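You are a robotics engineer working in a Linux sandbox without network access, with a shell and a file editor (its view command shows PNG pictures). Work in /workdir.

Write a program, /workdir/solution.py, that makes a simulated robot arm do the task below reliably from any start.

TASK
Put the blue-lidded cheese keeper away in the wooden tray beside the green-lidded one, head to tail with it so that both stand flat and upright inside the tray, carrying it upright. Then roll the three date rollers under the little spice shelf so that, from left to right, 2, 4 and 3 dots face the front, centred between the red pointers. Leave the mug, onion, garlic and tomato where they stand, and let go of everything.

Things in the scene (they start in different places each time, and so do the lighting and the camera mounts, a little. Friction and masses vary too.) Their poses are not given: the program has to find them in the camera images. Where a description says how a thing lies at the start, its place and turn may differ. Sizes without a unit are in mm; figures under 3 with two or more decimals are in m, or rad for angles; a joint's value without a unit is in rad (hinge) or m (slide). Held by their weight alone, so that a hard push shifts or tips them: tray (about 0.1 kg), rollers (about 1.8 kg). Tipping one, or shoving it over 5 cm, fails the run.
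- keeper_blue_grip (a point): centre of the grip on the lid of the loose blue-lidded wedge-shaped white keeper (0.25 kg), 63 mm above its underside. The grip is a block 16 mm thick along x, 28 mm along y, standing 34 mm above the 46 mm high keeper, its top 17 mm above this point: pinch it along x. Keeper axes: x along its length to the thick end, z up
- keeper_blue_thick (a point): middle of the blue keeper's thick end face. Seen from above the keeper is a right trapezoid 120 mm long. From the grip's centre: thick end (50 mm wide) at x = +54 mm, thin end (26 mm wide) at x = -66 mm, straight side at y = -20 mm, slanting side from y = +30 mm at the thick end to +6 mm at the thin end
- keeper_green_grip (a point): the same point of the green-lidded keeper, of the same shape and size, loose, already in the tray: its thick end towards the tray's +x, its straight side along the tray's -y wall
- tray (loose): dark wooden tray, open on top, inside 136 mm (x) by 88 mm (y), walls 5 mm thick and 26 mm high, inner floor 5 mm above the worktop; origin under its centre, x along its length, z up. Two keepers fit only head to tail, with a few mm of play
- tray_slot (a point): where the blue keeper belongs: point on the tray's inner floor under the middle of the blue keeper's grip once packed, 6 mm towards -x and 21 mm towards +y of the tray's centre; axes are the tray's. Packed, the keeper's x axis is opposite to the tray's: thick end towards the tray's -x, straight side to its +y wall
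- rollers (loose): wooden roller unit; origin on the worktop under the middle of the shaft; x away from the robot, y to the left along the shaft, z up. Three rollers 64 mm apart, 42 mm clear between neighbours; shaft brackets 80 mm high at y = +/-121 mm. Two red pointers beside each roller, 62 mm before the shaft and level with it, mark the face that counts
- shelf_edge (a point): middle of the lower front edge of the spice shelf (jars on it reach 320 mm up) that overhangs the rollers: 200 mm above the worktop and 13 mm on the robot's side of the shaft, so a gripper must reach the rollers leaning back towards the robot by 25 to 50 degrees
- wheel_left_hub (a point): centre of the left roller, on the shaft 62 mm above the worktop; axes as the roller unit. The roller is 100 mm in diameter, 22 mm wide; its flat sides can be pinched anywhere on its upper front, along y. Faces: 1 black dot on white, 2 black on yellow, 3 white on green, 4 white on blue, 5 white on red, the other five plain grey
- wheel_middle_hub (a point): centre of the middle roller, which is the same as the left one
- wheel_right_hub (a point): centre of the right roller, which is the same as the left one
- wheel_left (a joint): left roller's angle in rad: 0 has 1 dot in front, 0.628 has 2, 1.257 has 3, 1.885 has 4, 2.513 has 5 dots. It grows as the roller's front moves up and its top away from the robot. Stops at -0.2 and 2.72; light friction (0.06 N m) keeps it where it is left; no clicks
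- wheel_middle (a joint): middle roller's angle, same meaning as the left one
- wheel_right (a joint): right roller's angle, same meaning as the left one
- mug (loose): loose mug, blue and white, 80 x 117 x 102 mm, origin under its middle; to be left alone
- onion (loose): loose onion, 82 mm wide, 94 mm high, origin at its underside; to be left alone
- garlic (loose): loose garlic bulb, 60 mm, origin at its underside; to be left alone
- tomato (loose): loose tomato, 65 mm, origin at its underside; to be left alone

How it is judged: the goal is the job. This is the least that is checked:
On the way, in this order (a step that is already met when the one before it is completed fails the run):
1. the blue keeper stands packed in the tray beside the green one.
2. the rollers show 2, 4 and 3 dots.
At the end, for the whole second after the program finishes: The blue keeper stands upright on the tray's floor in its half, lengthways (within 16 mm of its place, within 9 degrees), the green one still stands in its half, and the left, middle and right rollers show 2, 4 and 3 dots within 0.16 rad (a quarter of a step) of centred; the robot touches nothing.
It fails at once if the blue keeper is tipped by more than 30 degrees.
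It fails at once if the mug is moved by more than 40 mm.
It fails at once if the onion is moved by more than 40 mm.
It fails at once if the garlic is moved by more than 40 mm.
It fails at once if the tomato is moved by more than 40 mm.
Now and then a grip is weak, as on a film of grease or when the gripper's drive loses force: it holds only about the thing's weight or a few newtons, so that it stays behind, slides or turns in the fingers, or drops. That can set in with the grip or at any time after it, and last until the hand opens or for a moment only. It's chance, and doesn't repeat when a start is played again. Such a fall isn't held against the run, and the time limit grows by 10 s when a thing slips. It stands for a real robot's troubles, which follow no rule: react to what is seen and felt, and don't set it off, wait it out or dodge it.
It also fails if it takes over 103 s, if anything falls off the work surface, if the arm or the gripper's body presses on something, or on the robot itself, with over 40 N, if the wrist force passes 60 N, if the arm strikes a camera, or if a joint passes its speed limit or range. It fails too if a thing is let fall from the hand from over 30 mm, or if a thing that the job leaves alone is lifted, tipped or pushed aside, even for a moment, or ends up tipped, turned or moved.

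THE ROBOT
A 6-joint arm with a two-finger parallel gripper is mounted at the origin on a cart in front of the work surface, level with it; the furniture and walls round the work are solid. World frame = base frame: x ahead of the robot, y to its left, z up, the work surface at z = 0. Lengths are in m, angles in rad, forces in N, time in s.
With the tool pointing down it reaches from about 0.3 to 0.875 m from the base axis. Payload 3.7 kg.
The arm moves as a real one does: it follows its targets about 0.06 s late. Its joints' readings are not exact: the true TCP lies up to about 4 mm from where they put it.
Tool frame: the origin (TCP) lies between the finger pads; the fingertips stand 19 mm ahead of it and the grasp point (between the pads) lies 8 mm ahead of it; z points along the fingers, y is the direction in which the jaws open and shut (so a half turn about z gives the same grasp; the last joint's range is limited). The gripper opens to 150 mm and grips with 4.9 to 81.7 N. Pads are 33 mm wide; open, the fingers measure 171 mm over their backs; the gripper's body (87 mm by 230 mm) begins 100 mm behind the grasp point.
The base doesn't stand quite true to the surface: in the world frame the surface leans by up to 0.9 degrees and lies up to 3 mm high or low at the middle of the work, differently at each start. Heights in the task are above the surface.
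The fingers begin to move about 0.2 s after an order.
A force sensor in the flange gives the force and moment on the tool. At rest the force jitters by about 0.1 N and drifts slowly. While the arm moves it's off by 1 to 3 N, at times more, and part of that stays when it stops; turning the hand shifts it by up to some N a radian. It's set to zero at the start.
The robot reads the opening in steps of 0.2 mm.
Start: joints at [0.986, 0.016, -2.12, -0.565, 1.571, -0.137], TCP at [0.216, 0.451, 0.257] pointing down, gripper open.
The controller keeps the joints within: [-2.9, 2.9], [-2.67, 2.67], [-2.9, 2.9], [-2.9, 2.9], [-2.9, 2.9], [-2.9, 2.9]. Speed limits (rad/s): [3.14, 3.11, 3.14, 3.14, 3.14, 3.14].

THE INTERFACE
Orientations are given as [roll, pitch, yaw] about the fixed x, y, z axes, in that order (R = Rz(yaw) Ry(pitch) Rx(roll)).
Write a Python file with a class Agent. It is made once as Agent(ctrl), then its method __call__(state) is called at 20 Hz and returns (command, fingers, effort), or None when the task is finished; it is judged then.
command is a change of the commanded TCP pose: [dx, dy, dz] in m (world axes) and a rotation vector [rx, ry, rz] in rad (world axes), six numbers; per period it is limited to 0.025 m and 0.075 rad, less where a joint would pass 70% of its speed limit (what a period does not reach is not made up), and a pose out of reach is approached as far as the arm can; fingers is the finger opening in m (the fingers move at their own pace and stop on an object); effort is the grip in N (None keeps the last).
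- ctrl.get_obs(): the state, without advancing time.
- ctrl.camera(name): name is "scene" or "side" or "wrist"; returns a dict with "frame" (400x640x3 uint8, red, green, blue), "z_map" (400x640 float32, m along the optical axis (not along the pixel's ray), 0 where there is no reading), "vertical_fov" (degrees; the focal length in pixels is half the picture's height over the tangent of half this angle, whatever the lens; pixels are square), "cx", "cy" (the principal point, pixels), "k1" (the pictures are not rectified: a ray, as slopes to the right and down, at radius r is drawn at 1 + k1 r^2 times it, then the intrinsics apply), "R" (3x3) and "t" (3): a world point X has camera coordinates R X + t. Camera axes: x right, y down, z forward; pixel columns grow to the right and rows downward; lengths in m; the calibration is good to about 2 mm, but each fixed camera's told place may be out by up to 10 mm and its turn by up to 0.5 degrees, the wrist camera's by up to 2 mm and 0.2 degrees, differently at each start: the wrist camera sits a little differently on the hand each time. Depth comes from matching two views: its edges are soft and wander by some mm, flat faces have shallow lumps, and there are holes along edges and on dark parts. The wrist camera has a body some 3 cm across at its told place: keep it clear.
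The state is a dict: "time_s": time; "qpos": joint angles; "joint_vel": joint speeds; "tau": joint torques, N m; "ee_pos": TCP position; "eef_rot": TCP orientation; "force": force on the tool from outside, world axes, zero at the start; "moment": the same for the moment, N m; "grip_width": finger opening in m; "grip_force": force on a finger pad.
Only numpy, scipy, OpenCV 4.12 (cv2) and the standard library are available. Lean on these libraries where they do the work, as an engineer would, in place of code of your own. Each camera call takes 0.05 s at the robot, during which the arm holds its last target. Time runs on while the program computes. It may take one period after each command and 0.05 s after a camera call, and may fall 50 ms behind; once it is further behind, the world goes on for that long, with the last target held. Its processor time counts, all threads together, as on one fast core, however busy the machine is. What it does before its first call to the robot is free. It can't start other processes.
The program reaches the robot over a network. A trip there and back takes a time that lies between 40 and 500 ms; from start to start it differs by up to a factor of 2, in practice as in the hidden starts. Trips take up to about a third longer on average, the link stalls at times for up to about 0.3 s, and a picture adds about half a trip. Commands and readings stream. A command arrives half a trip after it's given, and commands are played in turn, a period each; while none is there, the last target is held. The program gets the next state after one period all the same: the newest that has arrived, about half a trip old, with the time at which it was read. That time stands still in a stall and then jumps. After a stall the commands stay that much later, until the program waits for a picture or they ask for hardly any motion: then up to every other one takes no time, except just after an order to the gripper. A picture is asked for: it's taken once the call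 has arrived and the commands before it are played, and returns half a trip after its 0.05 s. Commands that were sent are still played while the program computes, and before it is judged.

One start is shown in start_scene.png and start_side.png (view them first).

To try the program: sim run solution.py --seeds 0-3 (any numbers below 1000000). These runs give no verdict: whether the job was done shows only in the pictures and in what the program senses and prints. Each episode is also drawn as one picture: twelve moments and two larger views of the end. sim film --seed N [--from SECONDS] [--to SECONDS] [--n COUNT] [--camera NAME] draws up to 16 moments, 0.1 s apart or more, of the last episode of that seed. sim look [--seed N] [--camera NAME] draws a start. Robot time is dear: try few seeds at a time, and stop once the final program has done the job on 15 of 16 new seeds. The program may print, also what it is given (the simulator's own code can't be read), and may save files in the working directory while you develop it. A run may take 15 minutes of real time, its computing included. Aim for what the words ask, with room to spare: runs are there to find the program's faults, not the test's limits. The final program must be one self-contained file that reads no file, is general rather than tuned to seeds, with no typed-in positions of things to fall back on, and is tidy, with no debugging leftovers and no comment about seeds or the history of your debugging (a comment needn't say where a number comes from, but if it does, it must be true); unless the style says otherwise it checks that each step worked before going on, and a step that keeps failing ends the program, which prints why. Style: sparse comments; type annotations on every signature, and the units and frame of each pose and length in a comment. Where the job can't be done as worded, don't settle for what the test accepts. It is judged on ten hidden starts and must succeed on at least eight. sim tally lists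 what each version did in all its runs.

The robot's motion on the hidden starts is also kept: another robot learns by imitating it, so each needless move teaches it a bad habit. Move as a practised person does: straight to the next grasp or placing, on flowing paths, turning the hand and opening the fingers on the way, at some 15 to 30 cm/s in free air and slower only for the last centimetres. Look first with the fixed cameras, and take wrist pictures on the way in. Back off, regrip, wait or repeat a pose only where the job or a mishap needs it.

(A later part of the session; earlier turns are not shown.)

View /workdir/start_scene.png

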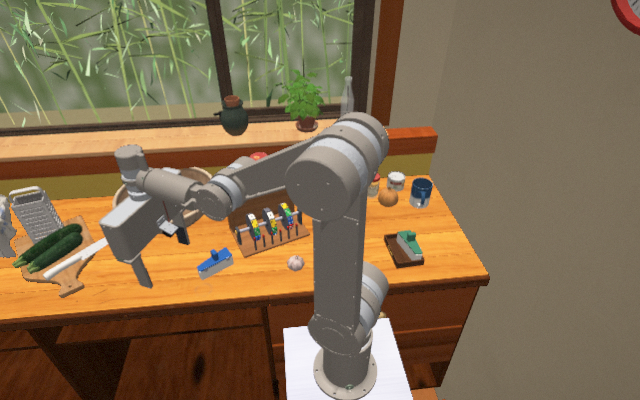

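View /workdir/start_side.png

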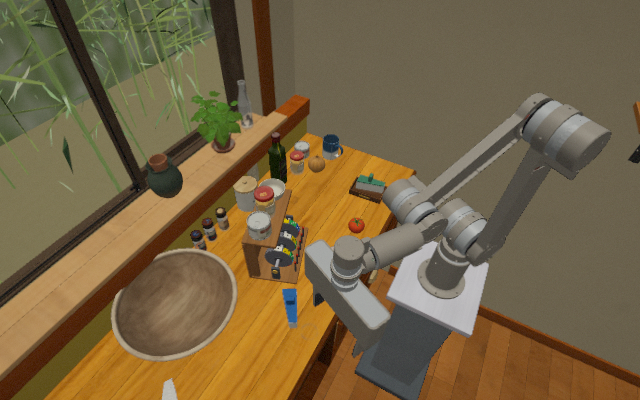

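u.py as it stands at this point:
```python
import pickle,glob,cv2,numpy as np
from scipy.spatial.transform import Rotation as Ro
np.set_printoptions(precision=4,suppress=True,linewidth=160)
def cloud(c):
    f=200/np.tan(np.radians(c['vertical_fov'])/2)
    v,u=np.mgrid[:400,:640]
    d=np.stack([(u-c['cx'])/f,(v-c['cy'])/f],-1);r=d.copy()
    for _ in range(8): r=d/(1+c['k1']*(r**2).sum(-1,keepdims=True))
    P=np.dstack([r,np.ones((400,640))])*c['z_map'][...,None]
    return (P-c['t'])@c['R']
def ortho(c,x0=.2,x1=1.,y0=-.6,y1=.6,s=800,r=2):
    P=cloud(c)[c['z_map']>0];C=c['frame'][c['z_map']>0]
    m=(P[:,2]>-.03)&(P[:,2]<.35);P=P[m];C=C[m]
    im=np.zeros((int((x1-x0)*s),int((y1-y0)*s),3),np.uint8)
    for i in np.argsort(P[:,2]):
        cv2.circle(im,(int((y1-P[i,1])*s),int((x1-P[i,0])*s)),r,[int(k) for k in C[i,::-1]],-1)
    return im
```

```bash
cd /workdir; cat > solution.py <<'E'
"""Pack the blue cheese keeper into the tray, then set the date rollers to 2, 4 and 3 dots.

Lengths are in m and angles in rad. A pose is [x, y, z, roll, pitch, yaw] in the world
frame unless its comment says otherwise; a hand pose is the pose of the TCP.
"""
from collections.abc import Callable, Generator, Sequence
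from functools import lru_cache
from itertools import product
from typing import Any

import cv2
import numpy as np
from scipy.interpolate import BSpline
from scipy.ndimage import gaussian_filter1d
from scipy.optimize import least_squares
from scipy.spatial.transform import Rotation

cv2.setNumThreads(1)

Array = np.ndarray
Command = tuple[Array, float, float]
Steps = Generator[Command, None, Any]
Condition = Callable[[], bool]

PERIOD = 0.05  # s
UP = np.array([0.0, 0.0, 1.0])
TRIES = 4

# Arm dimensions, m.
SHOULDER_HEIGHT, SIDE_OFFSET = 0.2746, 0.0682
UPPER_ARM, FOREARM, WRIST_LINK, TOOL_LENGTH = 0.4156, 0.3268, 0.2126, 0.2578
MAX_WRIST_FOLD = 2.56  # rad at joint 4; much further and the wrist meets the forearm

# Tool frame, m.
GRASP_AHEAD, TIP_AHEAD = 0.008, 0.019
PAD_HALF_WIDTH, FINGER_THICKNESS = 0.0165, 0.0105
BODY_HALF_WIDTH, BODY_HALF_LENGTH, BODY_START = 0.0435, 0.115, -0.092
HAND_POINTS = np.array([
    *product((-BODY_HALF_WIDTH, 0, BODY_HALF_WIDTH), np.linspace(-1, 1, 11) * BODY_HALF_LENGTH,
             (BODY_START, -0.13, -0.17)),
    *product((0.085,), (-0.015, 0.015), (-0.175, -0.2)),  # wrist camera
    *product((-PAD_HALF_WIDTH, PAD_HALF_WIDTH), (-0.035, 0.035), (TIP_AHEAD,))])
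OPENING = 0.046

# Keeper frame: origin at the centre of the grip, x to the thick end, z up; m.
GRIP_HEIGHT, GRIP_THICKNESS = 0.063, 0.016
LID_Z, LID_THICKNESS = -0.017, 0.004
LID_OUTLINE = np.array([[0.054, -0.020], [0.054, 0.030], [-0.066, 0.006], [-0.066, -0.020]])
GRIP_OUTLINE = np.array([[0.008, -0.014], [0.008, 0.014], [-0.008, 0.014], [-0.008, -0.014]])
HAND_ON_KEEPER = np.array([0, 0, GRASP_AHEAD + 0.001, np.pi, 0, np.pi / 2])
CARRY_HEIGHT = 0.10  # underside above the worktop
KEEPER_EFFORT = 25.0  # N
BLUE, GREEN = (98, 125), (52, 92)  # OpenCV hues

# Tray frame: origin on the worktop under its centre; m.
TRAY_FLOOR, TRAY_RIM, TRAY_WALL = 0.005, 0.026, 0.005
TRAY_INSIDE = np.array([0.068, 0.044])  # half sizes
SLOT_IN_TRAY = np.array([-0.006, 0.021, TRAY_FLOOR + GRIP_HEIGHT, 0, 0, np.pi])
TRAY_FROM_GREEN = np.array([-0.006, 0.021, -TRAY_FLOOR - GRIP_HEIGHT, 0, 0, 0])  # keeper frame

# Roller frame: origin at the middle hub, x away from the robot, y along the shaft; m.
# An elevation is an angle about the shaft, from the roller's front upwards.
HUB_HEIGHT = 0.062
ROLLER_Y = np.array([-0.064, 0.0, 0.064])  # right, middle, left
ROLLER_RADIUS, ROLLER_WIDTH = 0.051, 0.022
FACE_STEP, FACE_HALF_ANGLE = np.pi / 5, 0.27
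FACE_HUES = ((21, 35), (50, 90), (98, 125), (170, 180))  # 2 to 5 dots
TARGET_ANGLES = (np.array([3, 4, 2]) - 1) * FACE_STEP
SHELF_FRONT, SHELF_UNDERSIDE, SHELF_TOP, SHELF_HALF_LENGTH = -0.013, 0.138, 0.151, 0.135
UNIT_BOXES = np.array([[[SHELF_FRONT, -0.14, SHELF_UNDERSIDE], [0.12, 0.14, 0.258]],
                       [[-0.066, -0.13, -HUB_HEIGHT], [0.10, 0.13, 0.052]]])
PINCH_RADIUS = 0.040
LOWEST_PINCH = np.radians(22)  # elevation that keeps the fingers off the pointers
LEANS = np.radians(np.arange(25.5, 38.1, 0.5))
ROLLER_EFFORT = 8.0  # N
ROLLER_TOLERANCE = 0.06


class Failure(Exception):
    """A step that cannot be completed."""


# ---------------------------------------------------------------- geometry

def wrap(angle: Any) -> Any:
    return (angle + np.pi) % (2 * np.pi) - np.pi


def turn_of(pose: Array) -> Rotation:
    return Rotation.from_euler("xyz", pose[..., 3:])


def to_world(pose: Array, local: Any) -> Array:
    """Points in the frame of `pose` -> world frame, m."""
    return np.asarray(local, float) @ turn_of(pose).as_matrix().T + pose[:3]


def to_local(pose: Array, world: Array) -> Array:
    """World points -> frame of `pose`, m."""
    return (world - pose[:3]) @ turn_of(pose).as_matrix()


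def compose(pose: Array, local: Any) -> Array:
    """Pose given in the frame of `pose` -> world frame."""
    local = np.asarray(local, float)
    return np.r_[to_world(pose, local[:3]), (turn_of(pose) * turn_of(local)).as_euler("xyz")]


def relative(pose: Array, other: Array) -> Array:
    """World pose `other` -> frame of `pose`."""
    return np.r_[to_local(pose, other[:3]), (turn_of(pose).inv() * turn_of(other)).as_euler("xyz")]


def upright(position: Any, yaw: float) -> Array:
    """Level pose at a world position, m."""
    return np.r_[position, 0.0, 0.0, yaw]


def shifted(pose: Array, offset: Any) -> Array:
    """`pose` moved by an offset in world axes, m."""
    return pose + np.r_[offset, 0.0, 0.0, 0.0]


def slid(pose: Array, x: float = 0.0, y: float = 0.0, z: float = 0.0) -> Array:
    """`pose` moved along its own axes, m."""
    return shifted(pose, turn_of(pose).apply([x, y, z]))


def unwound(hand: Array) -> Array:
    """The same hand pose, its angles chosen to keep the last joint near mid-range."""
    bearing = np.arctan2(hand[1], hand[0])
    return np.r_[hand[:3], hand[3] % (2 * np.pi), hand[4], bearing + wrap(hand[5] - bearing)]


def prism(outline: Array, low: float, high: float) -> Array:
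    """Corners of an outline extruded between two heights; m, in the outline's frame."""
    return np.vstack([np.c_[outline, np.full(len(outline), z)] for z in (low, high)])


def rectangle(half_sizes: Any) -> Array:
    """Outline centred on the origin, m."""
    return np.array([[1, 1], [-1, 1], [-1, -1], [1, -1]]) * half_sizes


def fit_plane(points: Array, bands: Sequence[float]) -> Array:
    """(a, b, c) of z = a x + b y + c in the points' frame, fitted within narrowing bands (m)."""
    basis = np.c_[points[:, :2], np.ones(len(points))]
    plane = np.array([0.0, 0.0, np.median(points[:, 2])])
    for band in bands:
        near = np.abs(basis @ plane - points[:, 2]) < band
        if near.sum() >= 20:
            plane = np.linalg.lstsq(basis[near], points[near, 2], rcond=None)[0]
    return plane


def wrist_fold(hand: Array) -> float:
    """Size of joint 4's angle at a hand pose."""
    axis = turn_of(hand).apply(UP)
    wrist = hand[:3] - TOOL_LENGTH * axis
    bearing = np.arctan2(wrist[1], wrist[0]) - np.arcsin(SIDE_OFFSET / np.hypot(*wrist[:2]))
    outward = np.array([np.cos(bearing), np.sin(bearing), 0.0])
    link = np.pi / 2 - np.arctan2(axis @ outward, -axis[2])
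    reach = wrist @ outward - WRIST_LINK * np.sin(link)
    rise = wrist[2] - SHOULDER_HEIGHT - WRIST_LINK * np.cos(link)
    elbow = np.arccos(np.clip((reach**2 + rise**2 - UPPER_ARM**2 - FOREARM**2)
                              / (2 * UPPER_ARM * FOREARM), -1, 1))
    shoulder = np.arctan2(reach, rise) - np.arctan2(FOREARM * np.sin(elbow),
                                                    UPPER_ARM + FOREARM * np.cos(elbow))
    return float(abs(link - shoulder - elbow))


def unit_clearance(unit: Array, hands: Array, points: Array = HAND_POINTS) -> float:
    """Least distance (m) from tool-frame points, over the hand poses, to the rollers and shelf."""
    world = points @ turn_of(hands).as_matrix().transpose(0, 2, 1) + hands[:, None, :3]
    local = to_local(unit, world.reshape(-1, 3))
    return min(float(np.linalg.norm(local - np.clip(local, *box), axis=1).min())
               for box in UNIT_BOXES)


KEEPER_BODY = prism(LID_OUTLINE, -GRIP_HEIGHT, LID_Z)  # keeper frame, m


# ---------------------------------------------------------------- perception

@lru_cache
def pixel_rays(focal: float, cx: float, cy: float, k1: float, shape: tuple[int, int]) -> Array:
    """Ray of each pixel in the camera frame, scaled to unit depth."""
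    rows, cols = np.indices(shape, np.float32)
    x, y = (cols - cx) / focal, (rows - cy) / focal
    drawn, scale = x * x + y * y, np.float32(1.0)
    for _ in range(5):
        scale = 1 / (1 + k1 * drawn * scale * scale)
    return np.dstack([x * scale, y * scale, np.ones_like(x)])


class View:
    """One picture, with the world point (m) and height over the worktop (m) of each pixel."""

    def __init__(self, shot: dict[str, Any]) -> None:
        self.depth = shot["z_map"]
        self.valid = self.depth > 0
        self.hsv = cv2.cvtColor(shot["frame"], cv2.COLOR_RGB2HSV)
        self.R, self.t, self.k1 = np.asarray(shot["R"]), np.asarray(shot["t"]), float(shot["k1"])
        self.eye = -self.R.T @ self.t
        self.centre = float(shot["cx"]), float(shot["cy"])
        self.focal = float(len(self.depth) / 2 / np.tan(np.radians(shot["vertical_fov"]) / 2))
        self.rays = pixel_rays(self.focal, *self.centre, self.k1, self.depth.shape)
        self.points = cv2.transform(self.rays * self.depth[..., None], np.c_[self.R.T, self.eye])
        bare = (self.coloured((9, 28), 150) & self.valid & (np.abs(self.points[..., 2]) < 0.03))
        sample = self.points[::5, ::5][bare[::5, ::5]].astype(float)
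        self.plane = fit_plane(sample, (0.01, 0.005, 0.003)) if len(sample) > 100 else np.zeros(3)
        self.height = cv2.transform(self.points, np.r_[-self.plane[:2], 1, -self.plane[2]][None])
        self.wood_value = float(np.median(self.hsv[..., 2][bare])) if bare.any() else 0.0

    def worktop(self, point: Array) -> float:
        """World z of the worktop under a world point, m."""
        return float(self.plane[:2] @ point[:2] + self.plane[2])

    def coloured(self, hues: tuple[int, int], min_saturation: int = 65) -> Array:
        return cv2.inRange(self.hsv, (hues[0], min_saturation, 25), (hues[1], 255, 255)) > 0

    def dark_wood(self) -> Array:
        return cv2.inRange(self.hsv, (0, 50, 0), (24, 255, int(0.62 * self.wood_value))) > 0

    def project(self, world: Array) -> tuple[Array, Array]:
        """World points (m) -> pixel (column, row) and depth (m)."""
        camera = world @ self.R.T + self.t
        slope = camera[..., :2] / camera[..., 2:]
        drawn = slope * (1 + self.k1 * np.minimum((slope**2).sum(-1, keepdims=True), 1.5))
        return self.centre + self.focal * drawn, camera[..., 2]

    def covered_by(self, corners: Array, margin: int = 0) -> Array:
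        """Mask of a convex body (world corners, m), grown by a margin in pixels."""
        hull = cv2.convexHull(np.int32(np.round(self.project(corners)[0])))
        mask = cv2.fillConvexPoly(np.zeros(self.depth.shape, np.uint8), hull, 1)
        return cv2.polylines(mask, [hull], True, 1, 2 * margin + 1) > 0

    def outside(self, corners: Array, pixels: Array) -> Array:
        """Signed distance (px) of pixels from the outline of a convex body (world corners, m)."""
        camera = corners @ self.R.T + self.t
        slopes = camera[:, :2] / camera[:, 2:]
        hull = slopes[cv2.convexHull(np.float32(slopes), returnPoints=False)[:, 0]]
        edges = np.roll(hull, -1, 0) - hull
        normals = edges[:, ::-1] * [1, -1] / np.linalg.norm(edges, axis=1, keepdims=True)
        seen = self.rays[pixels[:, 1], pixels[:, 0], :2]
        return self.focal * (seen @ normals.T - (normals * hull).sum(1)).max(1)


def morph(mask: Array, operation: int, size: int) -> Array:
    return cv2.morphologyEx(mask.astype(np.uint8), operation, np.ones((size, size), np.uint8)) > 0


def blobs(mask: Array, min_area: int) -> list[Array]:
    """Connected parts of a mask, largest first."""
    _, labels, stats, _ = cv2.connectedComponentsWithStats(mask.astype(np.uint8))
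    areas = stats[1:, cv2.CC_STAT_AREA]
    return [labels == i + 1 for i in np.argsort(-areas)[:12] if areas[i] >= min_area]


def outline_pixels(mask: Array, hidden: Array | None = None) -> Array:
    """(column, row) along a mask's outer edges, except at the border and in hidden parts."""
    contours, _ = cv2.findContours(mask.astype(np.uint8), cv2.RETR_EXTERNAL, cv2.CHAIN_APPROX_NONE)
    pixels = np.vstack([np.empty((0, 1, 2), int), *contours])[:, 0]
    pixels = pixels[((pixels > 1) & (pixels < np.array(mask.shape[::-1]) - 2)).all(1)]
    return pixels if hidden is None else pixels[~hidden[pixels[:, 1], pixels[:, 0]]]


def fit_outline(view: View, pixels: Array, guess: Array,
                parts: Sequence[Array]) -> tuple[Array, float]:
    """Slides and turns a pose in its own plane until its convex parts (m) match the pixels.

    Returns the pose and the mean mismatch in m.
    """
    axes = turn_of(guess).as_matrix()

    def misfit(change: Array) -> Array:
        turn = axes @ cv2.Rodrigues(UP * change[2])[0]
        origin = guess[:3] + axes[:, :2] @ change[:2]
        return np.min([view.outside(part @ turn.T + origin, pixels) for part in parts], 0) + 0.5

    fit = least_squares(misfit, np.zeros(3), loss="soft_l1", x_scale=[1, 1, 25], ftol=1e-3,
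                        max_nfev=20)
    pixel_size = np.linalg.norm(guess[:3] - view.eye) / view.focal
    return (compose(guess, upright([*fit.x[:2], 0], fit.x[2])),
            float(np.abs(fit.fun).mean() * pixel_size))


LID_PARTS = (prism(LID_OUTLINE, LID_Z - LID_THICKNESS, LID_Z), prism(GRIP_OUTLINE, LID_Z, -LID_Z))


def keeper_candidates(view: View, hues: tuple[int, int]) -> list[tuple[Array, float]]:
    """Possible poses of a standing keeper with this lid colour, each with its mismatch in m."""
    found = []
    for blob in blobs(view.coloured(hues), 60):
        points, heights = view.points[blob & view.valid], view.height[blob & view.valid]
        if len(points) < 50 or not 0.03 < np.median(heights) < 0.10:
            continue
        lid = points[np.abs(heights - np.median(heights)) < 0.015].astype(float)
        middle = np.median(lid, axis=0)
        variances, axes = np.linalg.eigh(np.cov(lid[:, :2].T))
        if not 0.02 < np.sqrt(variances[1]) < 0.05:
            continue
        yaw, pixels = np.arctan2(axes[1, 1], axes[0, 1]), outline_pixels(blob)
        found += [fit_outline(view, pixels, upright(middle - LID_Z * UP, yaw + flip), LID_PARTS)
                  for flip in (0, np.pi)]
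    return found


def best_keeper(candidates: Sequence[tuple[Array, float]]) -> Array | None:
    """Pose of the best match, if it is good enough to be a keeper."""
    pose, mismatch = min(candidates, key=lambda fit: fit[1], default=(None, np.inf))
    return pose if mismatch < 0.0045 else None


def find_green(views: Sequence[View]) -> Array | None:
    """Pose of the green keeper, which has the tray's empty half on its slanting side."""
    candidates = []
    for view in views:
        dark = view.points[view.dark_wood() & view.valid & (np.abs(view.height) < 0.035)]
        for pose, mismatch in keeper_candidates(view, GREEN):
            local = to_local(pose, dark)
            across = local[(np.abs(local[:, :2]) < 0.075).all(1), 1]
            if len(across) > 20 and across.mean() > 0:
                candidates.append((pose, mismatch))
    return best_keeper(candidates)


def measure_keeper(view: View, hues: tuple[int, int], guess: Array,
                   hidden: Array | None = None) -> Array | None:
    """Accurate pose, tilt included, of a keeper seen from close by near a guessed pose."""
    near = view.covered_by(to_world(guess, prism(rectangle([0.09, 0.05]), -0.05, 0.02)))
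    colour = morph(view.coloured(hues) & near, cv2.MORPH_OPEN, 3)
    inner = morph(colour, cv2.MORPH_ERODE, 9) & view.valid
    local = to_local(guess, view.points[inner if hidden is None else inner & ~hidden])
    local = local[(np.abs(local[:, 0]) > 0.016) & (np.abs(local[:, :2]) < [0.08, 0.045]).all(1)]
    pixels = outline_pixels(colour, hidden)
    if len(local) < 200 or len(pixels) < 100:
        return None
    plane = fit_plane(local, (0.02, 0.008, 0.004, 0.002))
    tilt = np.arctan([plane[1], -plane[0]])
    tilt[np.abs(tilt) < np.radians(4)] = 0.0  # within the depth noise on so small a face
    middle = np.r_[np.median(local[:, :2], axis=0), 1.0]
    lift = plane @ middle - np.tan(tilt) @ [middle[1], -middle[0]]
    lid = compose(guess, [0, 0, lift, *tilt, 0])
    pose, mismatch = fit_outline(view, pixels[::2], slid(lid, z=-LID_Z), LID_PARTS)
    return pose if mismatch < 0.003 else None


def measure_tray(view: View, green: Array, hidden: Array) -> Array | None:
    """Pose of the tray from its dark outline round the green keeper."""
    guess = compose(green, TRAY_FROM_GREEN)
    box = prism(rectangle(TRAY_INSIDE + TRAY_WALL), 0.0, TRAY_RIM)
    near = view.covered_by(to_world(guess, box), 14)
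    keeper = view.covered_by(to_world(green, KEEPER_BODY), 2)
    parts = blobs(morph(view.dark_wood() & near | keeper, cv2.MORPH_OPEN, 3), 2000)
    if not parts:
        return None
    pixels = outline_pixels(parts[0], hidden | keeper)
    if len(pixels) < 120:
        return None
    pose, mismatch = fit_outline(view, pixels, guess, [box])
    return pose if mismatch < 0.003 else None


def free_slot(tray: Array, green: Array) -> Array:
    """Pose for the blue keeper, midway between the green one and the tray's wall."""
    other = relative(tray, green)
    slot = SLOT_IN_TRAY + [0, 0, 0, 0, 0, other[5] / 2]
    thick, thin = to_world(other, np.c_[LID_OUTLINE[1:3], [0, 0]])[:, :2]
    slope = (thick[1] - thin[1]) / (thick[0] - thin[0])
    corners = to_world(slot, np.c_[LID_OUTLINE, np.zeros(4)])
    to_wall = TRAY_INSIDE[1] - corners[:, 1].max()
    to_green = (corners[:, 1] - thin[1] - slope * (corners[:, 0] - thin[0])).min()
    return compose(tray, slot + [0, (to_wall - to_green) / 2, 0, 0, 0, 0])


def find_unit(view: View) -> Array | None:
    """Rough pose of the roller frame, from the front edge and left end of the shelf."""
    faces = view.points[(view.coloured(FACE_HUES[0], 170) | view.coloured(FACE_HUES[1], 110))
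                        & view.valid & (np.abs(view.height - HUB_HEIGHT - 0.02) < 0.04)]
    board = (view.coloured((5, 22), 90) & view.valid
             & (np.abs(view.height - HUB_HEIGHT - SHELF_TOP) < 0.012))
    yaws = np.radians(np.arange(-45, 45.1, 0.5))
    best, best_votes = None, 5
    for blob in blobs(morph(board, cv2.MORPH_CLOSE, 3), 150):
        points = view.points[blob & board][:, :2].astype(float)
        points = points[::len(points) // 800 + 1]
        ahead = points @ np.array([np.cos(yaws), np.sin(yaws)])
        fronts = np.percentile(ahead, 1.5, axis=0)
        i = np.argmax(gaussian_filter1d((ahead < fronts + 0.008).mean(0), 2))
        left = np.percentile(points @ [-np.sin(yaws[i]), np.cos(yaws[i])], 99)
        hub = to_world(upright(np.zeros(3), yaws[i]),
                       [fronts[i] - SHELF_FRONT, left - SHELF_HALF_LENGTH, 0])
        pose = upright(hub + UP * (view.worktop(hub) + HUB_HEIGHT), yaws[i])
        votes = (np.abs(to_local(pose, faces)) < [0.08, 0.11, 0.08]).all(1).sum()
        if votes > best_votes:
            best, best_votes = pose, votes
    return best


def measure_unit(view: View, guess: Array, hidden: Array) -> Array | None:
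    """Pose of the roller frame that puts the three discs on the depth picture."""
    steps = cv2.morphologyEx(view.depth, cv2.MORPH_GRADIENT, np.ones((3, 3), np.uint8))
    usable = view.valid & (steps < 0.012) & ~hidden & ~view.coloured((0, 20), 80)
    local = to_local(guess, view.points[::3, ::3][usable[::3, ::3]])
    local = local[(np.hypot(local[:, 0], local[:, 2]) < 0.075) & (np.abs(local[:, 1]) < 0.1)
                  & (local[:, 2] > -0.03)]
    if len(local) < 150:
        return None

    def misfit(change: Array) -> Array:
        x, y, z = ((local - change[:3]) @ cv2.Rodrigues(UP * change[3])[0]).T
        radial = np.hypot(x, z) - ROLLER_RADIUS
        axial = np.abs(y[:, None] - ROLLER_Y).min(1) - ROLLER_WIDTH / 2
        return np.maximum(radial, axial)

    starts = [np.array([x, y, 0, 0]) for x in (-0.012, 0, 0.012) for y in np.arange(-4, 5) * 0.006]
    change = min(starts, key=lambda start: np.minimum(np.abs(misfit(start)), 0.01).sum())
    for scale in (0.003, 0.001):
        fit = least_squares(misfit, change, loss="cauchy", f_scale=scale, x_scale=[1, 1, 1, 15],
                            ftol=1e-4, max_nfev=20)
        change = fit.x
    if np.median(np.abs(fit.fun)) > 0.0025:
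        return None
    return compose(guess, upright(change[:3], change[3]))


def read_roller(view: View, unit: Array, index: int) -> float | None:
    """A roller's joint angle, by matching the colours along its rim to the row of faces."""
    elevations = np.arange(-0.3, 2.5, 0.01)
    normals = np.c_[-np.cos(elevations), np.zeros_like(elevations), np.sin(elevations)]
    lanes = np.outer(ROLLER_Y[index] + np.linspace(-0.007, 0.007, 7), [0, 1, 0])
    local = ROLLER_RADIUS * normals[:, None] + lanes
    pixels, depths = view.project(to_world(unit, local))
    pixels = np.float32(pixels)
    hue, saturation, value = cv2.split(cv2.remap(view.hsv, pixels, None, cv2.INTER_NEAREST))
    seen_depths = cv2.remap(view.depth, pixels, None, cv2.INTER_NEAREST)
    sight = to_local(unit, view.eye) - local
    facing = (sight * normals[:, None]).sum(-1) / np.linalg.norm(sight, axis=-1)
    weights = np.where((facing > 0.25) & (np.abs(seen_depths - depths) < 0.012), facing, 0.0)
    if weights.sum() < 200:
        return None
    plain = len(FACE_HUES) + 1
    white = (saturation < 70) & (value > 0.72 * np.percentile(value[weights > 0], 95))
    labels = np.where(white, 0, plain)
    hue = np.where(hue < 5, 175, hue)
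    for face, (low, high) in enumerate(FACE_HUES, 1):
        labels[(hue >= low) & (hue <= high) & (saturation > 100) & (value > 40)] = face
    votes = np.array([(weights * (labels == label)).sum(1) for label in range(plain + 1)])
    angles = np.arange(-0.25, 2.8, 0.005)
    offsets = angles[:, None] - elevations
    faces = np.round(offsets / FACE_STEP).astype(int)
    painted = (faces >= 0) & (faces < plain) & (np.abs(offsets - faces * FACE_STEP) < FACE_HALF_ANGLE)
    scores = votes[np.where(painted, faces, plain), np.arange(len(elevations))].sum(1)
    scores = gaussian_filter1d(scores, 3) / weights.sum()
    return float(angles[scores.argmax()]) if scores.max() > 0.65 else None


def finger_offset(view: View, hand: Array) -> float:
    """Where the wrist camera sees the middle between the open fingers along tool y, m."""
    local = to_local(hand, view.points[view.valid & (view.depth < 0.2)][::3])
    sides = local[(np.abs(local - [PAD_HALF_WIDTH, 0, -0.065]) < [0.005, 0.05, 0.012]).all(1), 1]
    if min((sides > 0).sum(), (sides < 0).sum()) < 30:
        return 0.0
    return float(np.median(sides[sides > 0]) + np.median(sides[sides < 0])) / 2


# ---------------------------------------------------------------- motion

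def spline(poses: Sequence[Array], count: int) -> Array:
    """Hand poses along a curve from the first pose to the last that rounds the corners between."""
    degree = min(2, len(poses) - 1)
    knots = np.r_[np.zeros(degree), np.linspace(0, 1, len(poses) - degree + 1), np.ones(degree)]
    return BSpline(knots, np.array([unwound(pose) for pose in poses]), degree)(np.linspace(0, 1, count))


def timed(curve: Array, speed: float, slow: Sequence[tuple[float, float]] = ()) -> Array:
    """Hand poses one period apart along a curve, from rest to rest.

    `speed` is in m/s; each (length in m, speed in m/s) of `slow` applies to the path's end.
    """
    acceleration, turn_rate = 0.8, 1.15  # m/s^2, rad/s
    moves = np.diff(curve, axis=0)
    steps = np.maximum(np.linalg.norm(moves[:, :3], axis=1),
                       np.linalg.norm(moves[:, 3:], axis=1) * speed / turn_rate) + 1e-9
    along = np.r_[0, np.cumsum(steps)]
    bend = np.linalg.norm(np.diff(moves[:, :3] / steps[:, None], axis=0), axis=1) / steps[1:]
    limit = np.r_[0, np.minimum(speed, np.sqrt(1.5 * acceleration / (bend + 1e-9))), 0]
    for length, end_speed in slow:
        limit = np.where(along[-1] - along < length, np.minimum(limit, end_speed), limit)
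    limit = np.sqrt((limit**2 + 2 * acceleration * np.abs(along[:, None] - along)).min(1))
    times = np.r_[0, np.cumsum(2 * steps / (limit[1:] + limit[:-1]))]
    ticks = np.arange(np.ceil(times[-1] / PERIOD) + 1) * PERIOD
    progress = gaussian_filter1d(np.interp(ticks, times, along), 0.7, mode="nearest")[1:]
    progress[-1] = along[-1]
    return np.column_stack([np.interp(progress, along, column) for column in curve.T])


def round_unit(unit: Array, lead: Sequence[Array], goal: Array,
               points: Array = HAND_POINTS) -> list[Array]:
    """Hand poses from those in `lead` to the goal, bowed towards the robot to clear the shelf."""
    start, goal = unwound(lead[-1]), unwound(goal)
    needed = min(0.03, unit_clearance(unit, np.array([lead[0], goal]), points) - 0.005)
    towards_robot = turn_of(unit).apply([-1, 0, 0]) * [1, 1, 0]
    routes = []
    for bow in np.arange(0, 0.25, 0.02):
        vias = [shifted(start + share * (goal - start), bow * towards_robot) for share in (0.3, 0.7)]
        if routes and min(np.hypot(*via[:2]) for via in vias) < 0.32:
            break
        route = [*lead, *vias, goal]
        routes.append((unit_clearance(unit, spline(route, 40), points), route))
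        if routes[-1][0] >= needed:
            break
    clearance, route = max(routes, key=lambda option: option[0])
    if clearance <= 0:
        raise Failure("the hand has no clear way past the spice shelf")
    return route[1:]


def pinch_pose(unit: Array, index: int, elevation: float, lean: float) -> Array:
    """Hand pose with the grasp point on a roller's side, leaning back towards the robot."""
    grasp = [-PINCH_RADIUS * np.cos(elevation), ROLLER_Y[index], PINCH_RADIUS * np.sin(elevation)]
    return slid(compose(unit, [*grasp, np.pi, -lean, 0]), z=-GRASP_AHEAD)


def backed_off(unit: Array, hand: Array, distance: float = 0.072) -> Array:
    """Hand pose drawn back along the fingers until their tips are `distance` m from the shaft."""
    return slid(hand, z=to_local(hand, unit[:3])[2] - TIP_AHEAD - distance)


def shelf_lean(elevation: float) -> float:
    """Least lean at which the gripper's body passes under the shelf's edge at a pinch."""
    gaps = (SHELF_FRONT * np.cos(LEANS) + SHELF_UNDERSIDE * np.sin(LEANS) - BODY_HALF_WIDTH
            + PINCH_RADIUS * np.cos(LEANS + elevation))
    return float(np.interp(0.005, gaps, LEANS, right=np.inf))


def working_lean(unit: Array) -> float:
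    """Lean for all three rollers: 35 degrees, or less where the wrist would fold too far."""
    for lean in LEANS[LEANS < np.radians(35.1)][::-2]:
        hands = [backed_off(unit, pinch_pose(unit, index, LOWEST_PINCH, lean)) for index in (0, 2)]
        if max(map(wrist_fold, hands)) < MAX_WRIST_FOLD:
            return float(lean)
    return float(LEANS[0])


class Arm:
    """Streams hand poses and finger orders, one command per period."""

    def __init__(self, ctrl: Any) -> None:
        self.ctrl = ctrl
        self.state = ctrl.get_obs()
        self.pose = self.measured()  # the hand pose last commanded
        self.opening = float(self.state["grip_width"])  # m
        self.effort = KEEPER_EFFORT  # N

    def measured(self) -> Array:
        """Hand pose as last read."""
        return unwound(np.r_[self.state["ee_pos"], self.state["eef_rot"]])

    def step(self, pose: Array) -> Steps:
        turn = (turn_of(pose) * turn_of(self.pose).inv()).as_rotvec()
        change, self.pose = np.r_[pose[:3] - self.pose[:3], turn], pose
        yield change, self.opening, self.effort

    def hold(self, seconds: float, until: Condition = bool) -> Steps:
        """Keeps still; returns whether `until` came true."""
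        for _ in range(round(seconds / PERIOD)):
            if until():
                break
            yield from self.step(self.pose)
        return until()

    def move(self, *poses: Array, speed: float = 0.28, slow: Sequence[tuple[float, float]] = (),
             until: Condition = bool, then_shut: bool = False) -> Steps:
        """Moves past the hand poses to the last one; returns whether `until` cut it short."""
        path = timed(spline([self.pose, *poses], 200), speed, slow)
        for i, pose in enumerate(path):
            if until():
                return True
            if then_shut and len(path) - i <= 3:  # the fingers start late
                self.opening = 0.0
            yield from self.step(pose)
        return False

    def bumped(self, newtons: float) -> Condition:
        """Test for a change in the force on the tool from now on."""
        before = np.array(self.state["force"])
        return lambda: bool(np.linalg.norm(self.state["force"] - before) > newtons)

    def await_grip(self, width: float) -> Steps:
        """Waits for the shutting fingers; returns whether they hold something `width` m thick."""
        def holding() -> bool:
            return abs(self.state["grip_width"] - width) < 0.004 and self.state["grip_force"] > 0.5

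        yield from self.hold(1.5, lambda: holding() or self.state["grip_width"] < width / 2)
        return holding()

    def release(self) -> Steps:
        self.opening = OPENING
        yield from self.hold(0.3)

    def look(self, camera: str) -> View:
        view = View(self.ctrl.camera(camera))
        self.state = self.ctrl.get_obs()
        return view

    def fingers_in(self, view: View) -> Array:
        """Mask of the two fingers in a wrist picture."""
        inner = self.state["grip_width"] / 2
        boxes = [product((-PAD_HALF_WIDTH, PAD_HALF_WIDTH),
                         (side * inner, side * (inner + FINGER_THICKNESS)), (BODY_START, TIP_AHEAD))
                 for side in (-1, 1)]
        return np.any([view.covered_by(to_world(self.measured(), list(box)), 7) for box in boxes], 0)


# ---------------------------------------------------------------- the job

class Agent:
    def __init__(self, ctrl: Any) -> None:
        self.arm = Arm(ctrl)
        self.unit = np.zeros(6)  # pose of the roller frame
        self.green = np.zeros(6)  # pose of the green keeper
        self.lean = 0.0  # of the hand at the rollers
        self.jaw_offset = 0.0  # m along tool y, of the wrist camera against the fingers
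        self.steps = self.run()

    def __call__(self, state: dict[str, Any]) -> Command | None:
        self.arm.state = state
        return next(self.steps, None)

    def say(self, text: str) -> None:
        print(f"{self.arm.state['time_s']:5.1f} s: {text}")

    def run(self) -> Steps:
        try:
            keeper = self.survey()
            yield from self.pack_keeper(keeper)
            yield from self.set_rollers()
        except Failure as reason:
            self.say(f"giving up: {reason}")

    def survey(self) -> Array:
        """Finds the rollers and the green keeper; returns the blue keeper's rough pose."""
        for _ in range(TRIES):
            views = [self.arm.look("side"), self.arm.look("scene")]
            unit, green = find_unit(views[0]), find_green(views)
            if unit is not None and green is not None:
                self.unit, self.green = unit, green
                return self.locate_keeper(views)
        raise Failure("the fixed cameras do not show both the rollers and the green keeper")

    def locate_keeper(self, views: Sequence[View]) -> Array:
        """Rough pose of the blue keeper in these views, or failing that from the wrist."""
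        keeper = best_keeper([fit for view in views for fit in keeper_candidates(view, BLUE)])
        if keeper is None:
            keeper = best_keeper(keeper_candidates(self.arm.look("wrist"), BLUE))
        if keeper is None:
            raise Failure("no camera shows the blue keeper standing")
        return keeper

    # The keeper

    def pack_keeper(self, keeper: Array) -> Steps:
        """Takes the blue keeper from its rough pose to the tray, starting over if it is lost."""
        arm = self.arm
        for _ in range(TRIES):
            if (yield from self.pick(keeper)) and (yield from self.carry()) and (yield from self.place()):
                return
            self.say("the keeper is neither in the hand nor packed: looking for it")
            yield from arm.release()
            rise = self.green[2] + CARRY_HEIGHT - arm.pose[2]
            if rise > 0.02:
                yield from arm.move(shifted(arm.pose, UP * rise))
            keeper = self.locate_keeper([arm.look(camera) for camera in ("wrist", "side", "scene")])
        raise Failure("the blue keeper could not be packed")

    def dropped(self) -> bool:
        return bool(self.arm.state["grip_width"] < GRIP_THICKNESS / 2)

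    def pick(self, rough: Array) -> Steps:
        """Grips the keeper standing near a rough pose; returns whether it is held."""
        arm = self.arm
        arm.opening, arm.effort = OPENING, KEEPER_EFFORT
        lookout = slid(compose(rough, HAND_ON_KEEPER), x=-0.035, z=-0.09)
        yield from arm.move(*round_unit(self.unit, [arm.pose], lookout))
        view = arm.look("wrist")
        keeper = best_keeper(keeper_candidates(view, BLUE))
        if keeper is not None:
            keeper = measure_keeper(view, BLUE, keeper, arm.fingers_in(view))
        if keeper is None:
            return False
        if np.cos(keeper[3]) * np.cos(keeper[4]) < np.cos(np.radians(35)):
            raise Failure("the blue keeper has fallen over")
        hand = compose(keeper, HAND_ON_KEEPER)
        if unit_clearance(self.unit, hand[None]) <= 0:
            raise Failure("the blue keeper stands too near the shelf to be gripped")
        if (yield from arm.move(slid(hand, z=-0.06), slid(hand, z=-0.025), hand,
                                slow=[(0.02, 0.09)], until=arm.bumped(15), then_shut=True)):
            return False
        return (yield from arm.await_grip(GRIP_THICKNESS))

    def tray_lookout(self) -> Array:
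        """Hand pose just short of the slot, from which the tray shows beyond the held keeper."""
        slot = compose(compose(self.green, TRAY_FROM_GREEN), SLOT_IN_TRAY)
        return slid(compose(slot, HAND_ON_KEEPER), x=-0.045, z=TRAY_FLOOR - CARRY_HEIGHT)

    def carry(self) -> Steps:
        """Lifts the keeper and brings it to the tray; returns whether it is still held."""
        arm, goal = self.arm, self.tray_lookout()
        lifted = shifted(arm.pose, UP * max(0.03, goal[2] + 0.005 - arm.pose[2]))
        points = np.vstack([HAND_POINTS, to_local(HAND_ON_KEEPER, KEEPER_BODY)])
        route = round_unit(self.unit, [arm.pose, lifted], goal, points)
        return not (yield from arm.move(*route, until=self.dropped))

    def place(self) -> Steps:
        """Lowers the held keeper into its slot; returns whether it was let go there."""
        arm = self.arm
        for _ in range(TRIES):
            view = arm.look("wrist")
            hand, fingers = arm.measured(), arm.fingers_in(view)
            if self.dropped():
                return False
            blue = measure_keeper(view, BLUE, compose(hand, relative(HAND_ON_KEEPER, np.zeros(6))), fingers)
            green = best_keeper(keeper_candidates(view, GREEN))
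            if green is not None:
                green = measure_keeper(view, GREEN, green)
            if blue is None or green is None:
                continue
            self.green = green
            tray = measure_tray(view, green, view.covered_by(to_world(blue, KEEPER_BODY), 6))
            if tray is None:
                yield from arm.move(self.tray_lookout())
                continue
            slot = free_slot(tray, green)
            goal = shifted(compose(slot, relative(blue, hand)), -0.001 * UP)
            bumped = arm.bumped(7)
            stopped = yield from arm.move(
                shifted(goal, 0.065 * UP), shifted(goal, 0.03 * UP), goal, speed=0.16,
                slow=[(0.045, 0.06), (0.004, 0.02)], until=lambda: bumped() or self.dropped())
            if stopped and not self.dropped():
                yield from arm.step(shifted(arm.pose, UP * (arm.state["ee_pos"][2] - arm.pose[2])))
            if self.packed(slot):
                yield from arm.release()
                return True
            self.say("the keeper is not down in its slot: lifting it again")
            lookout = self.tray_lookout()
            if self.dropped() or (yield from arm.move(
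                    shifted(arm.pose, UP * (lookout[2] - arm.pose[2])), lookout, speed=0.16,
                    until=self.dropped)):
                return False
        raise Failure("the blue keeper could not be fitted into the tray")

    def packed(self, slot: Array) -> bool:
        """Whether the wrist camera shows the blue keeper standing at the slot's pose."""
        view = self.arm.look("wrist")
        blue = measure_keeper(view, BLUE, slot, self.arm.fingers_in(view))
        if blue is None:
            return False
        error = relative(slot, blue)
        self.say(f"keeper off its slot by {np.round(error[:3] * 1000, 1)} mm, "
                 f"{np.round(np.degrees(error[3:]), 1)} degrees")
        return bool((np.abs(error) < [0.009, 0.007, 0.004, 0.07, 0.07, 0.1]).all())

    # The rollers

    def set_rollers(self) -> Steps:
        arm = self.arm
        self.lean = working_lean(self.unit)
        lead = [arm.pose, shifted(arm.pose, 0.085 * UP)]
        yield from arm.move(*round_unit(self.unit, lead, self.roller_lookout(0)))
        for _ in range(TRIES):
            angles = self.read_rollers(range(3))
            self.say(f"rollers, left to right, at {np.round(angles[::-1], 2)} rad")
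            wrong = np.flatnonzero(np.abs(angles - TARGET_ANGLES) > 1.5 * ROLLER_TOLERANCE)
            if not len(wrong):
                self.say("done")
                return
            for index in wrong:
                yield from self.set_roller(index, angles[index])
            yield from arm.move(backed_off(self.unit, arm.pose), self.roller_lookout(wrong[-1]))
        raise Failure("the rollers do not stay at their settings")

    def roller_lookout(self, index: int) -> Array:
        """Hand pose in front of a roller from which all three show under the shelf."""
        return backed_off(self.unit, pinch_pose(self.unit, index, np.pi / 4, self.lean), 0.10)

    def read_rollers(self, indices: Sequence[int]) -> Array:
        """Joint angles of some rollers from a wrist picture, which also updates their frame."""
        arm = self.arm
        for _ in range(TRIES):
            view = arm.look("wrist")
            unit = measure_unit(view, self.unit, arm.fingers_in(view))
            if unit is None:
                continue
            angles = [read_roller(view, unit, index) for index in indices]
            if None not in angles:
                if arm.opening > 0:
                    self.jaw_offset = finger_offset(view, arm.measured())
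                self.unit = slid(unit, y=self.jaw_offset)  # tool y points along the shaft's -y
                return np.array(angles)
        raise Failure("the wrist camera cannot read the rollers")

    def roller_hand(self, index: int, elevation: float) -> Array:
        """Hand pose that pinches a roller at an elevation."""
        return pinch_pose(self.unit, index, elevation, max(self.lean, shelf_lean(elevation)))

    def highest_pinch(self, index: int) -> float:
        """Greatest elevation at which the hand clears both the shelf and the forearm."""
        for elevation in np.radians(np.arange(88, 60, -2)):
            if np.isfinite(shelf_lean(elevation)):
                hand = backed_off(self.unit, self.roller_hand(index, elevation))
                if wrist_fold(hand) < MAX_WRIST_FOLD:
                    return float(elevation)
        return float(np.radians(60))

    def set_roller(self, index: int, angle: float) -> Steps:
        """Turns a roller from a joint angle to its target and lets go."""
        arm, target = self.arm, TARGET_ANGLES[index]
        reach = LOWEST_PINCH, self.highest_pinch(index)
        for _ in range(TRIES + 2):
            elevation = float(np.clip(np.mean(reach) - (target - angle) / 2, *reach))
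            held = yield from self.pinch_roller(index, elevation)
            while held:
                goal = float(np.clip(elevation + target - angle, *reach))
                if abs(goal - elevation) < ROLLER_TOLERANCE / 2:
                    break
                arc = [self.roller_hand(index, step) for step in np.linspace(elevation, goal, 9)[1:]]
                jammed = yield from arm.move(*arc, speed=0.07, until=arm.bumped(20))
                yield from arm.hold(0.1)
                before, (angle,) = angle, self.read_rollers([index])
                self.say(f"roller {index}: moved {goal - elevation:+.2f}, turned {angle - before:+.2f}, "
                         f"off by {angle - target:+.2f} rad")
                held = (not jammed and abs(target - angle) > ROLLER_TOLERANCE
                        and (angle - before) / (goal - elevation) > 0.5)
                elevation = goal
            yield from arm.release()
            if abs(target - angle) <= ROLLER_TOLERANCE:
                return
        raise Failure(f"the {('right', 'middle', 'left')[index]} roller does not follow the fingers")

    def pinch_roller(self, index: int, elevation: float) -> Steps:
        """Brings the open fingers to a roller and shuts them; returns whether they hold it."""
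        arm, hand = self.arm, self.roller_hand(index, elevation)
        arm.effort = ROLLER_EFFORT
        x, y, z = to_local(self.unit, slid(arm.pose, z=GRASP_AHEAD)[:3])
        among_rollers = np.hypot(x, z) < ROLLER_RADIUS + 0.025
        if among_rollers and abs(y - ROLLER_Y[index]) < 0.005:
            route = [self.roller_hand(index, step)
                     for step in np.linspace(np.arctan2(z, -x), elevation, 6)[1:]]
        else:
            route = [backed_off(self.unit, arm.pose)] if among_rollers else []
            route += [backed_off(self.unit, hand), hand]
        if (yield from arm.move(*route, speed=0.18, slow=[(0.02, 0.09)], until=arm.bumped(15),
                                then_shut=True)):
            self.say("the fingers met something on the way to the roller: looking again")
            arm.opening = OPENING
            yield from arm.move(backed_off(self.unit, arm.pose), self.roller_lookout(index), speed=0.15)
            self.read_rollers([index])
            return False
        return (yield from arm.await_grip(ROLLER_WIDTH))
E
cat > t.py <<'E'
from u import *
from solution import *
import time
def T(f,*a):
    t=time.process_time();r=f(*a);print('  ',f.__name__,r if not isinstance(r,list) else [round(x[1],4) for x in r],'%.0fms'%(1e3*(time.process_time()-t)));return r
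for f in sorted(glob.glob('d/cap_*.pkl')):
    o=pickle.load(open(f,'rb'));print(f);vs=[View(o['side']),View(o['scene'])]
    T(find_green,vs);u=T(find_unit,vs[0]);T(working_lean,u);[T(keeper_candidates,v,BLUE) for v in vs]
class C:
    def __init__(s,st):s.st=st
    def get_obs(s):return s.st
for f in sorted(glob.glob('d/ex_*.pkl')):
    log,sh=pickle.load(open(f,'rb'));print(f)
    def L(t): print(t);v=View(sh[t][0]);a=Arm(C(sh[t][1]));return v,a,a.fingers_in(v)
    v,a,fi=L('k');k=best_keeper(keeper_candidates(v,BLUE));print(k,v.worktop(k)+.063);T(measure_keeper,v,BLUE,k,fi);T(finger_offset,v,a.measured())
    for t in('t0','t1'):
        v,a,fi=L(t);h=a.measured();b=T(measure_keeper,v,BLUE,compose(h,relative(HAND_ON_KEEPER,np.zeros(6))),fi);print(relative(b,h))
        g=T(measure_keeper,v,GREEN,best_keeper(keeper_candidates(v,GREEN)));print(v.worktop(g)+.068)
        tr=T(measure_tray,v,g,v.covered_by(to_world(b,KEEPER_BODY),6));print(relative(tr,g));s=free_slot(tr,g);print(relative(tr,s))
    v,a,fi=L('t3');print(relative(s,T(measure_keeper,v,BLUE,s,fi)))
    u0=find_unit(View(sh['side'][0]));print(u0)
    for t in('r0','r1','r2'):
        v,a,fi=L(t);u=T(measure_unit,v,u0,fi);[T(read_roller,v,u,i) for i in range(3)];T(finger_offset,v,a.measured());print(v.worktop(u)+.062)
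E
OMP_NUM_THREADS=1 python3 t.py
```

```text
d/cap_1799214565104635273.pkl
   find_green [ 0.548  -0.3097  0.0671  0.      0.     -0.1865] 80ms
   find_unit [ 0.8648  0.843   0.0681  0.      0.     -0.0087] 16ms
   working_lean 0.6108652381980153 1ms
   keeper_candidates [0.0043, 0.001, 0.0113, 0.0121] 38ms
   keeper_candidates [0.0112, 0.0111, 0.0038, 0.0014] 41ms
d/cap_1799214565149106418.pkl
   find_green [ 0.4745 -0.3728  0.0583  0.      0.      0.0926] 75ms
   find_unit [0.87   0.8651 0.075  0.     0.     0.    ] 13ms
   working_lean 0.6108652381980153 1ms
   keeper_candidates [0.0043, 0.0014, 0.0109, 0.0104] 41ms
   keeper_candidates [0.0119, 0.011, 0.0036, 0.0016] 60ms
d/cap_1799214565278034160.pkl
   find_green [ 0.5667 -0.2997  0.0637  0.      0.     -0.0164] 69ms
   find_unit [ 0.8677  0.8432  0.0509  0.      0.     -0.0087] 12ms
   working_lean 0.6108652381980153 1ms
   keeper_candidates [0.0046, 0.0011, 0.0102, 0.0111] 36ms
   keeper_candidates [0.0103, 0.0123, 0.0038, 0.0016] 45ms
d/cap_1799214565391112244.pkl
   find_green [ 0.5446 -0.2981  0.0537  0.      0.      0.0995] 46ms
   find_unit [ 0.8606  0.842   0.0602  0.      0.     -0.0087] 13ms
   working_lean 0.6108652381980153 1ms
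   keeper_candidates [0.0047, 0.0012, 0.0107, 0.0102] 30ms
   keeper_candidates [0.0044, 0.0029] 18ms
d/cap_1799214573688789402.pkl
   find_green [ 0.4187 -0.2241  0.0652  0.      0.     -0.2171] 76ms
   find_unit [0.8637 0.8524 0.0727 0.     0.     0.    ] 17ms
   working_lean 0.6108652381980153 1ms
   keeper_candidates [0.0046, 0.001, 0.0096, 0.0101] 54ms
   keeper_candidates [0.0105, 0.0116, 0.004, 0.0014] 56ms
d/cap_1799214573706094910.pkl
   find_green [ 0.5485 -0.2982  0.0613  0.      0.     -0.0294] 58ms
   find_unit [0.8656 0.8498 0.0518 0.     0.     0.    ] 14ms
   working_lean 0.6108652381980153 1ms
   keeper_candidates [0.004, 0.0018] 21ms
   keeper_candidates [0.0043, 0.0026] 26ms
d/ex_4517.pkl
k
[ 0.3865  0.3655  0.0704  0.      0.     -1.151 ] 0.07001837590903746
   measure_keeper [ 0.3864  0.3655  0.0702  0.      0.     -1.1508] 11ms
   finger_offset 0.001072734308469497 6ms
t0
   measure_keeper [ 0.5212 -0.2019  0.1512  0.0006  0.0002 -3.0263] 12ms
[-0.0002  0.0006  0.0087  3.1416  0.      1.5682]
   measure_keeper [ 0.5475 -0.3057  0.0702  0.      0.      0.1073] 14ms
0.06958986262993885
   measure_tray [ 0.539  -0.2858  0.0022  0.      0.      0.1096] 10ms
[ 0.0063 -0.0207  0.068   0.      0.     -0.0023]
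[-0.006   0.0196  0.068   0.      0.      3.1404]
t1
   measure_keeper [ 0.5213 -0.2026  0.1509  0.0007 -0.0001 -3.0285] 11ms
[-0.0002  0.0006  0.0087  3.1416  0.      1.5692]
   measure_keeper [ 0.5475 -0.3057  0.0702  0.      0.      0.1087] 11ms
0.06958536353016237
   measure_tray [ 0.539  -0.2859  0.0022  0.      0.      0.1085] 9ms
[ 0.0063 -0.0207  0.068   0.      0.      0.0003]
[-0.006   0.0196  0.068   0.      0.     -3.1415]
t3
   measure_keeper [ 0.5326 -0.2671  0.0703  0.      0.     -3.0316] 12ms
[-0.0017  0.0003  0.0001  0.      0.      0.0013]
[ 0.8606  0.8441  0.0604  0.      0.     -0.0087]
r0
   measure_unit None 3ms
Traceback (most recent call last):
  File "/workdir/t.py", line 23, in <module>
    v,a,fi=L(t);u=T(measure_unit,v,u0,fi);[T(read_roller,v,u,i) for i in range(3)];T(finger_offset,v,a.measured());print(v.worktop(u)+.062)
                                           ~^^^^^^^^^^^^^^^^^^^
  File "/workdir/t.py", line 5, in T
    t=time.process_time();r=f(*a);print('  ',f.__name__,r if not isinstance(r,list) else [round(x[1],4) for x in r],'%.0fms'%(1e3*(time.process_time()-t)));return r
                            ~^^^^
  File "/workdir/solution.py", line 434, in read_roller
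    pixels, depths = view.project(to_world(unit, local))
                                  ~~~~~~~~^^^^^^^^^^^^^
  File "/workdir/solution.py", line 95, in to_world
    return np.asarray(local, float) @ turn_of(pose).as_matrix().T + pose[:3]
                                      ~~~~~~~^^^^^^
  File "/workdir/solution.py", line 90, in turn_of
    return Rotation.from_euler("xyz", pose[..., 3:])
                                      ~~~~^^^^^^^^^
TypeError: 'NoneType' object is not subscriptable
```

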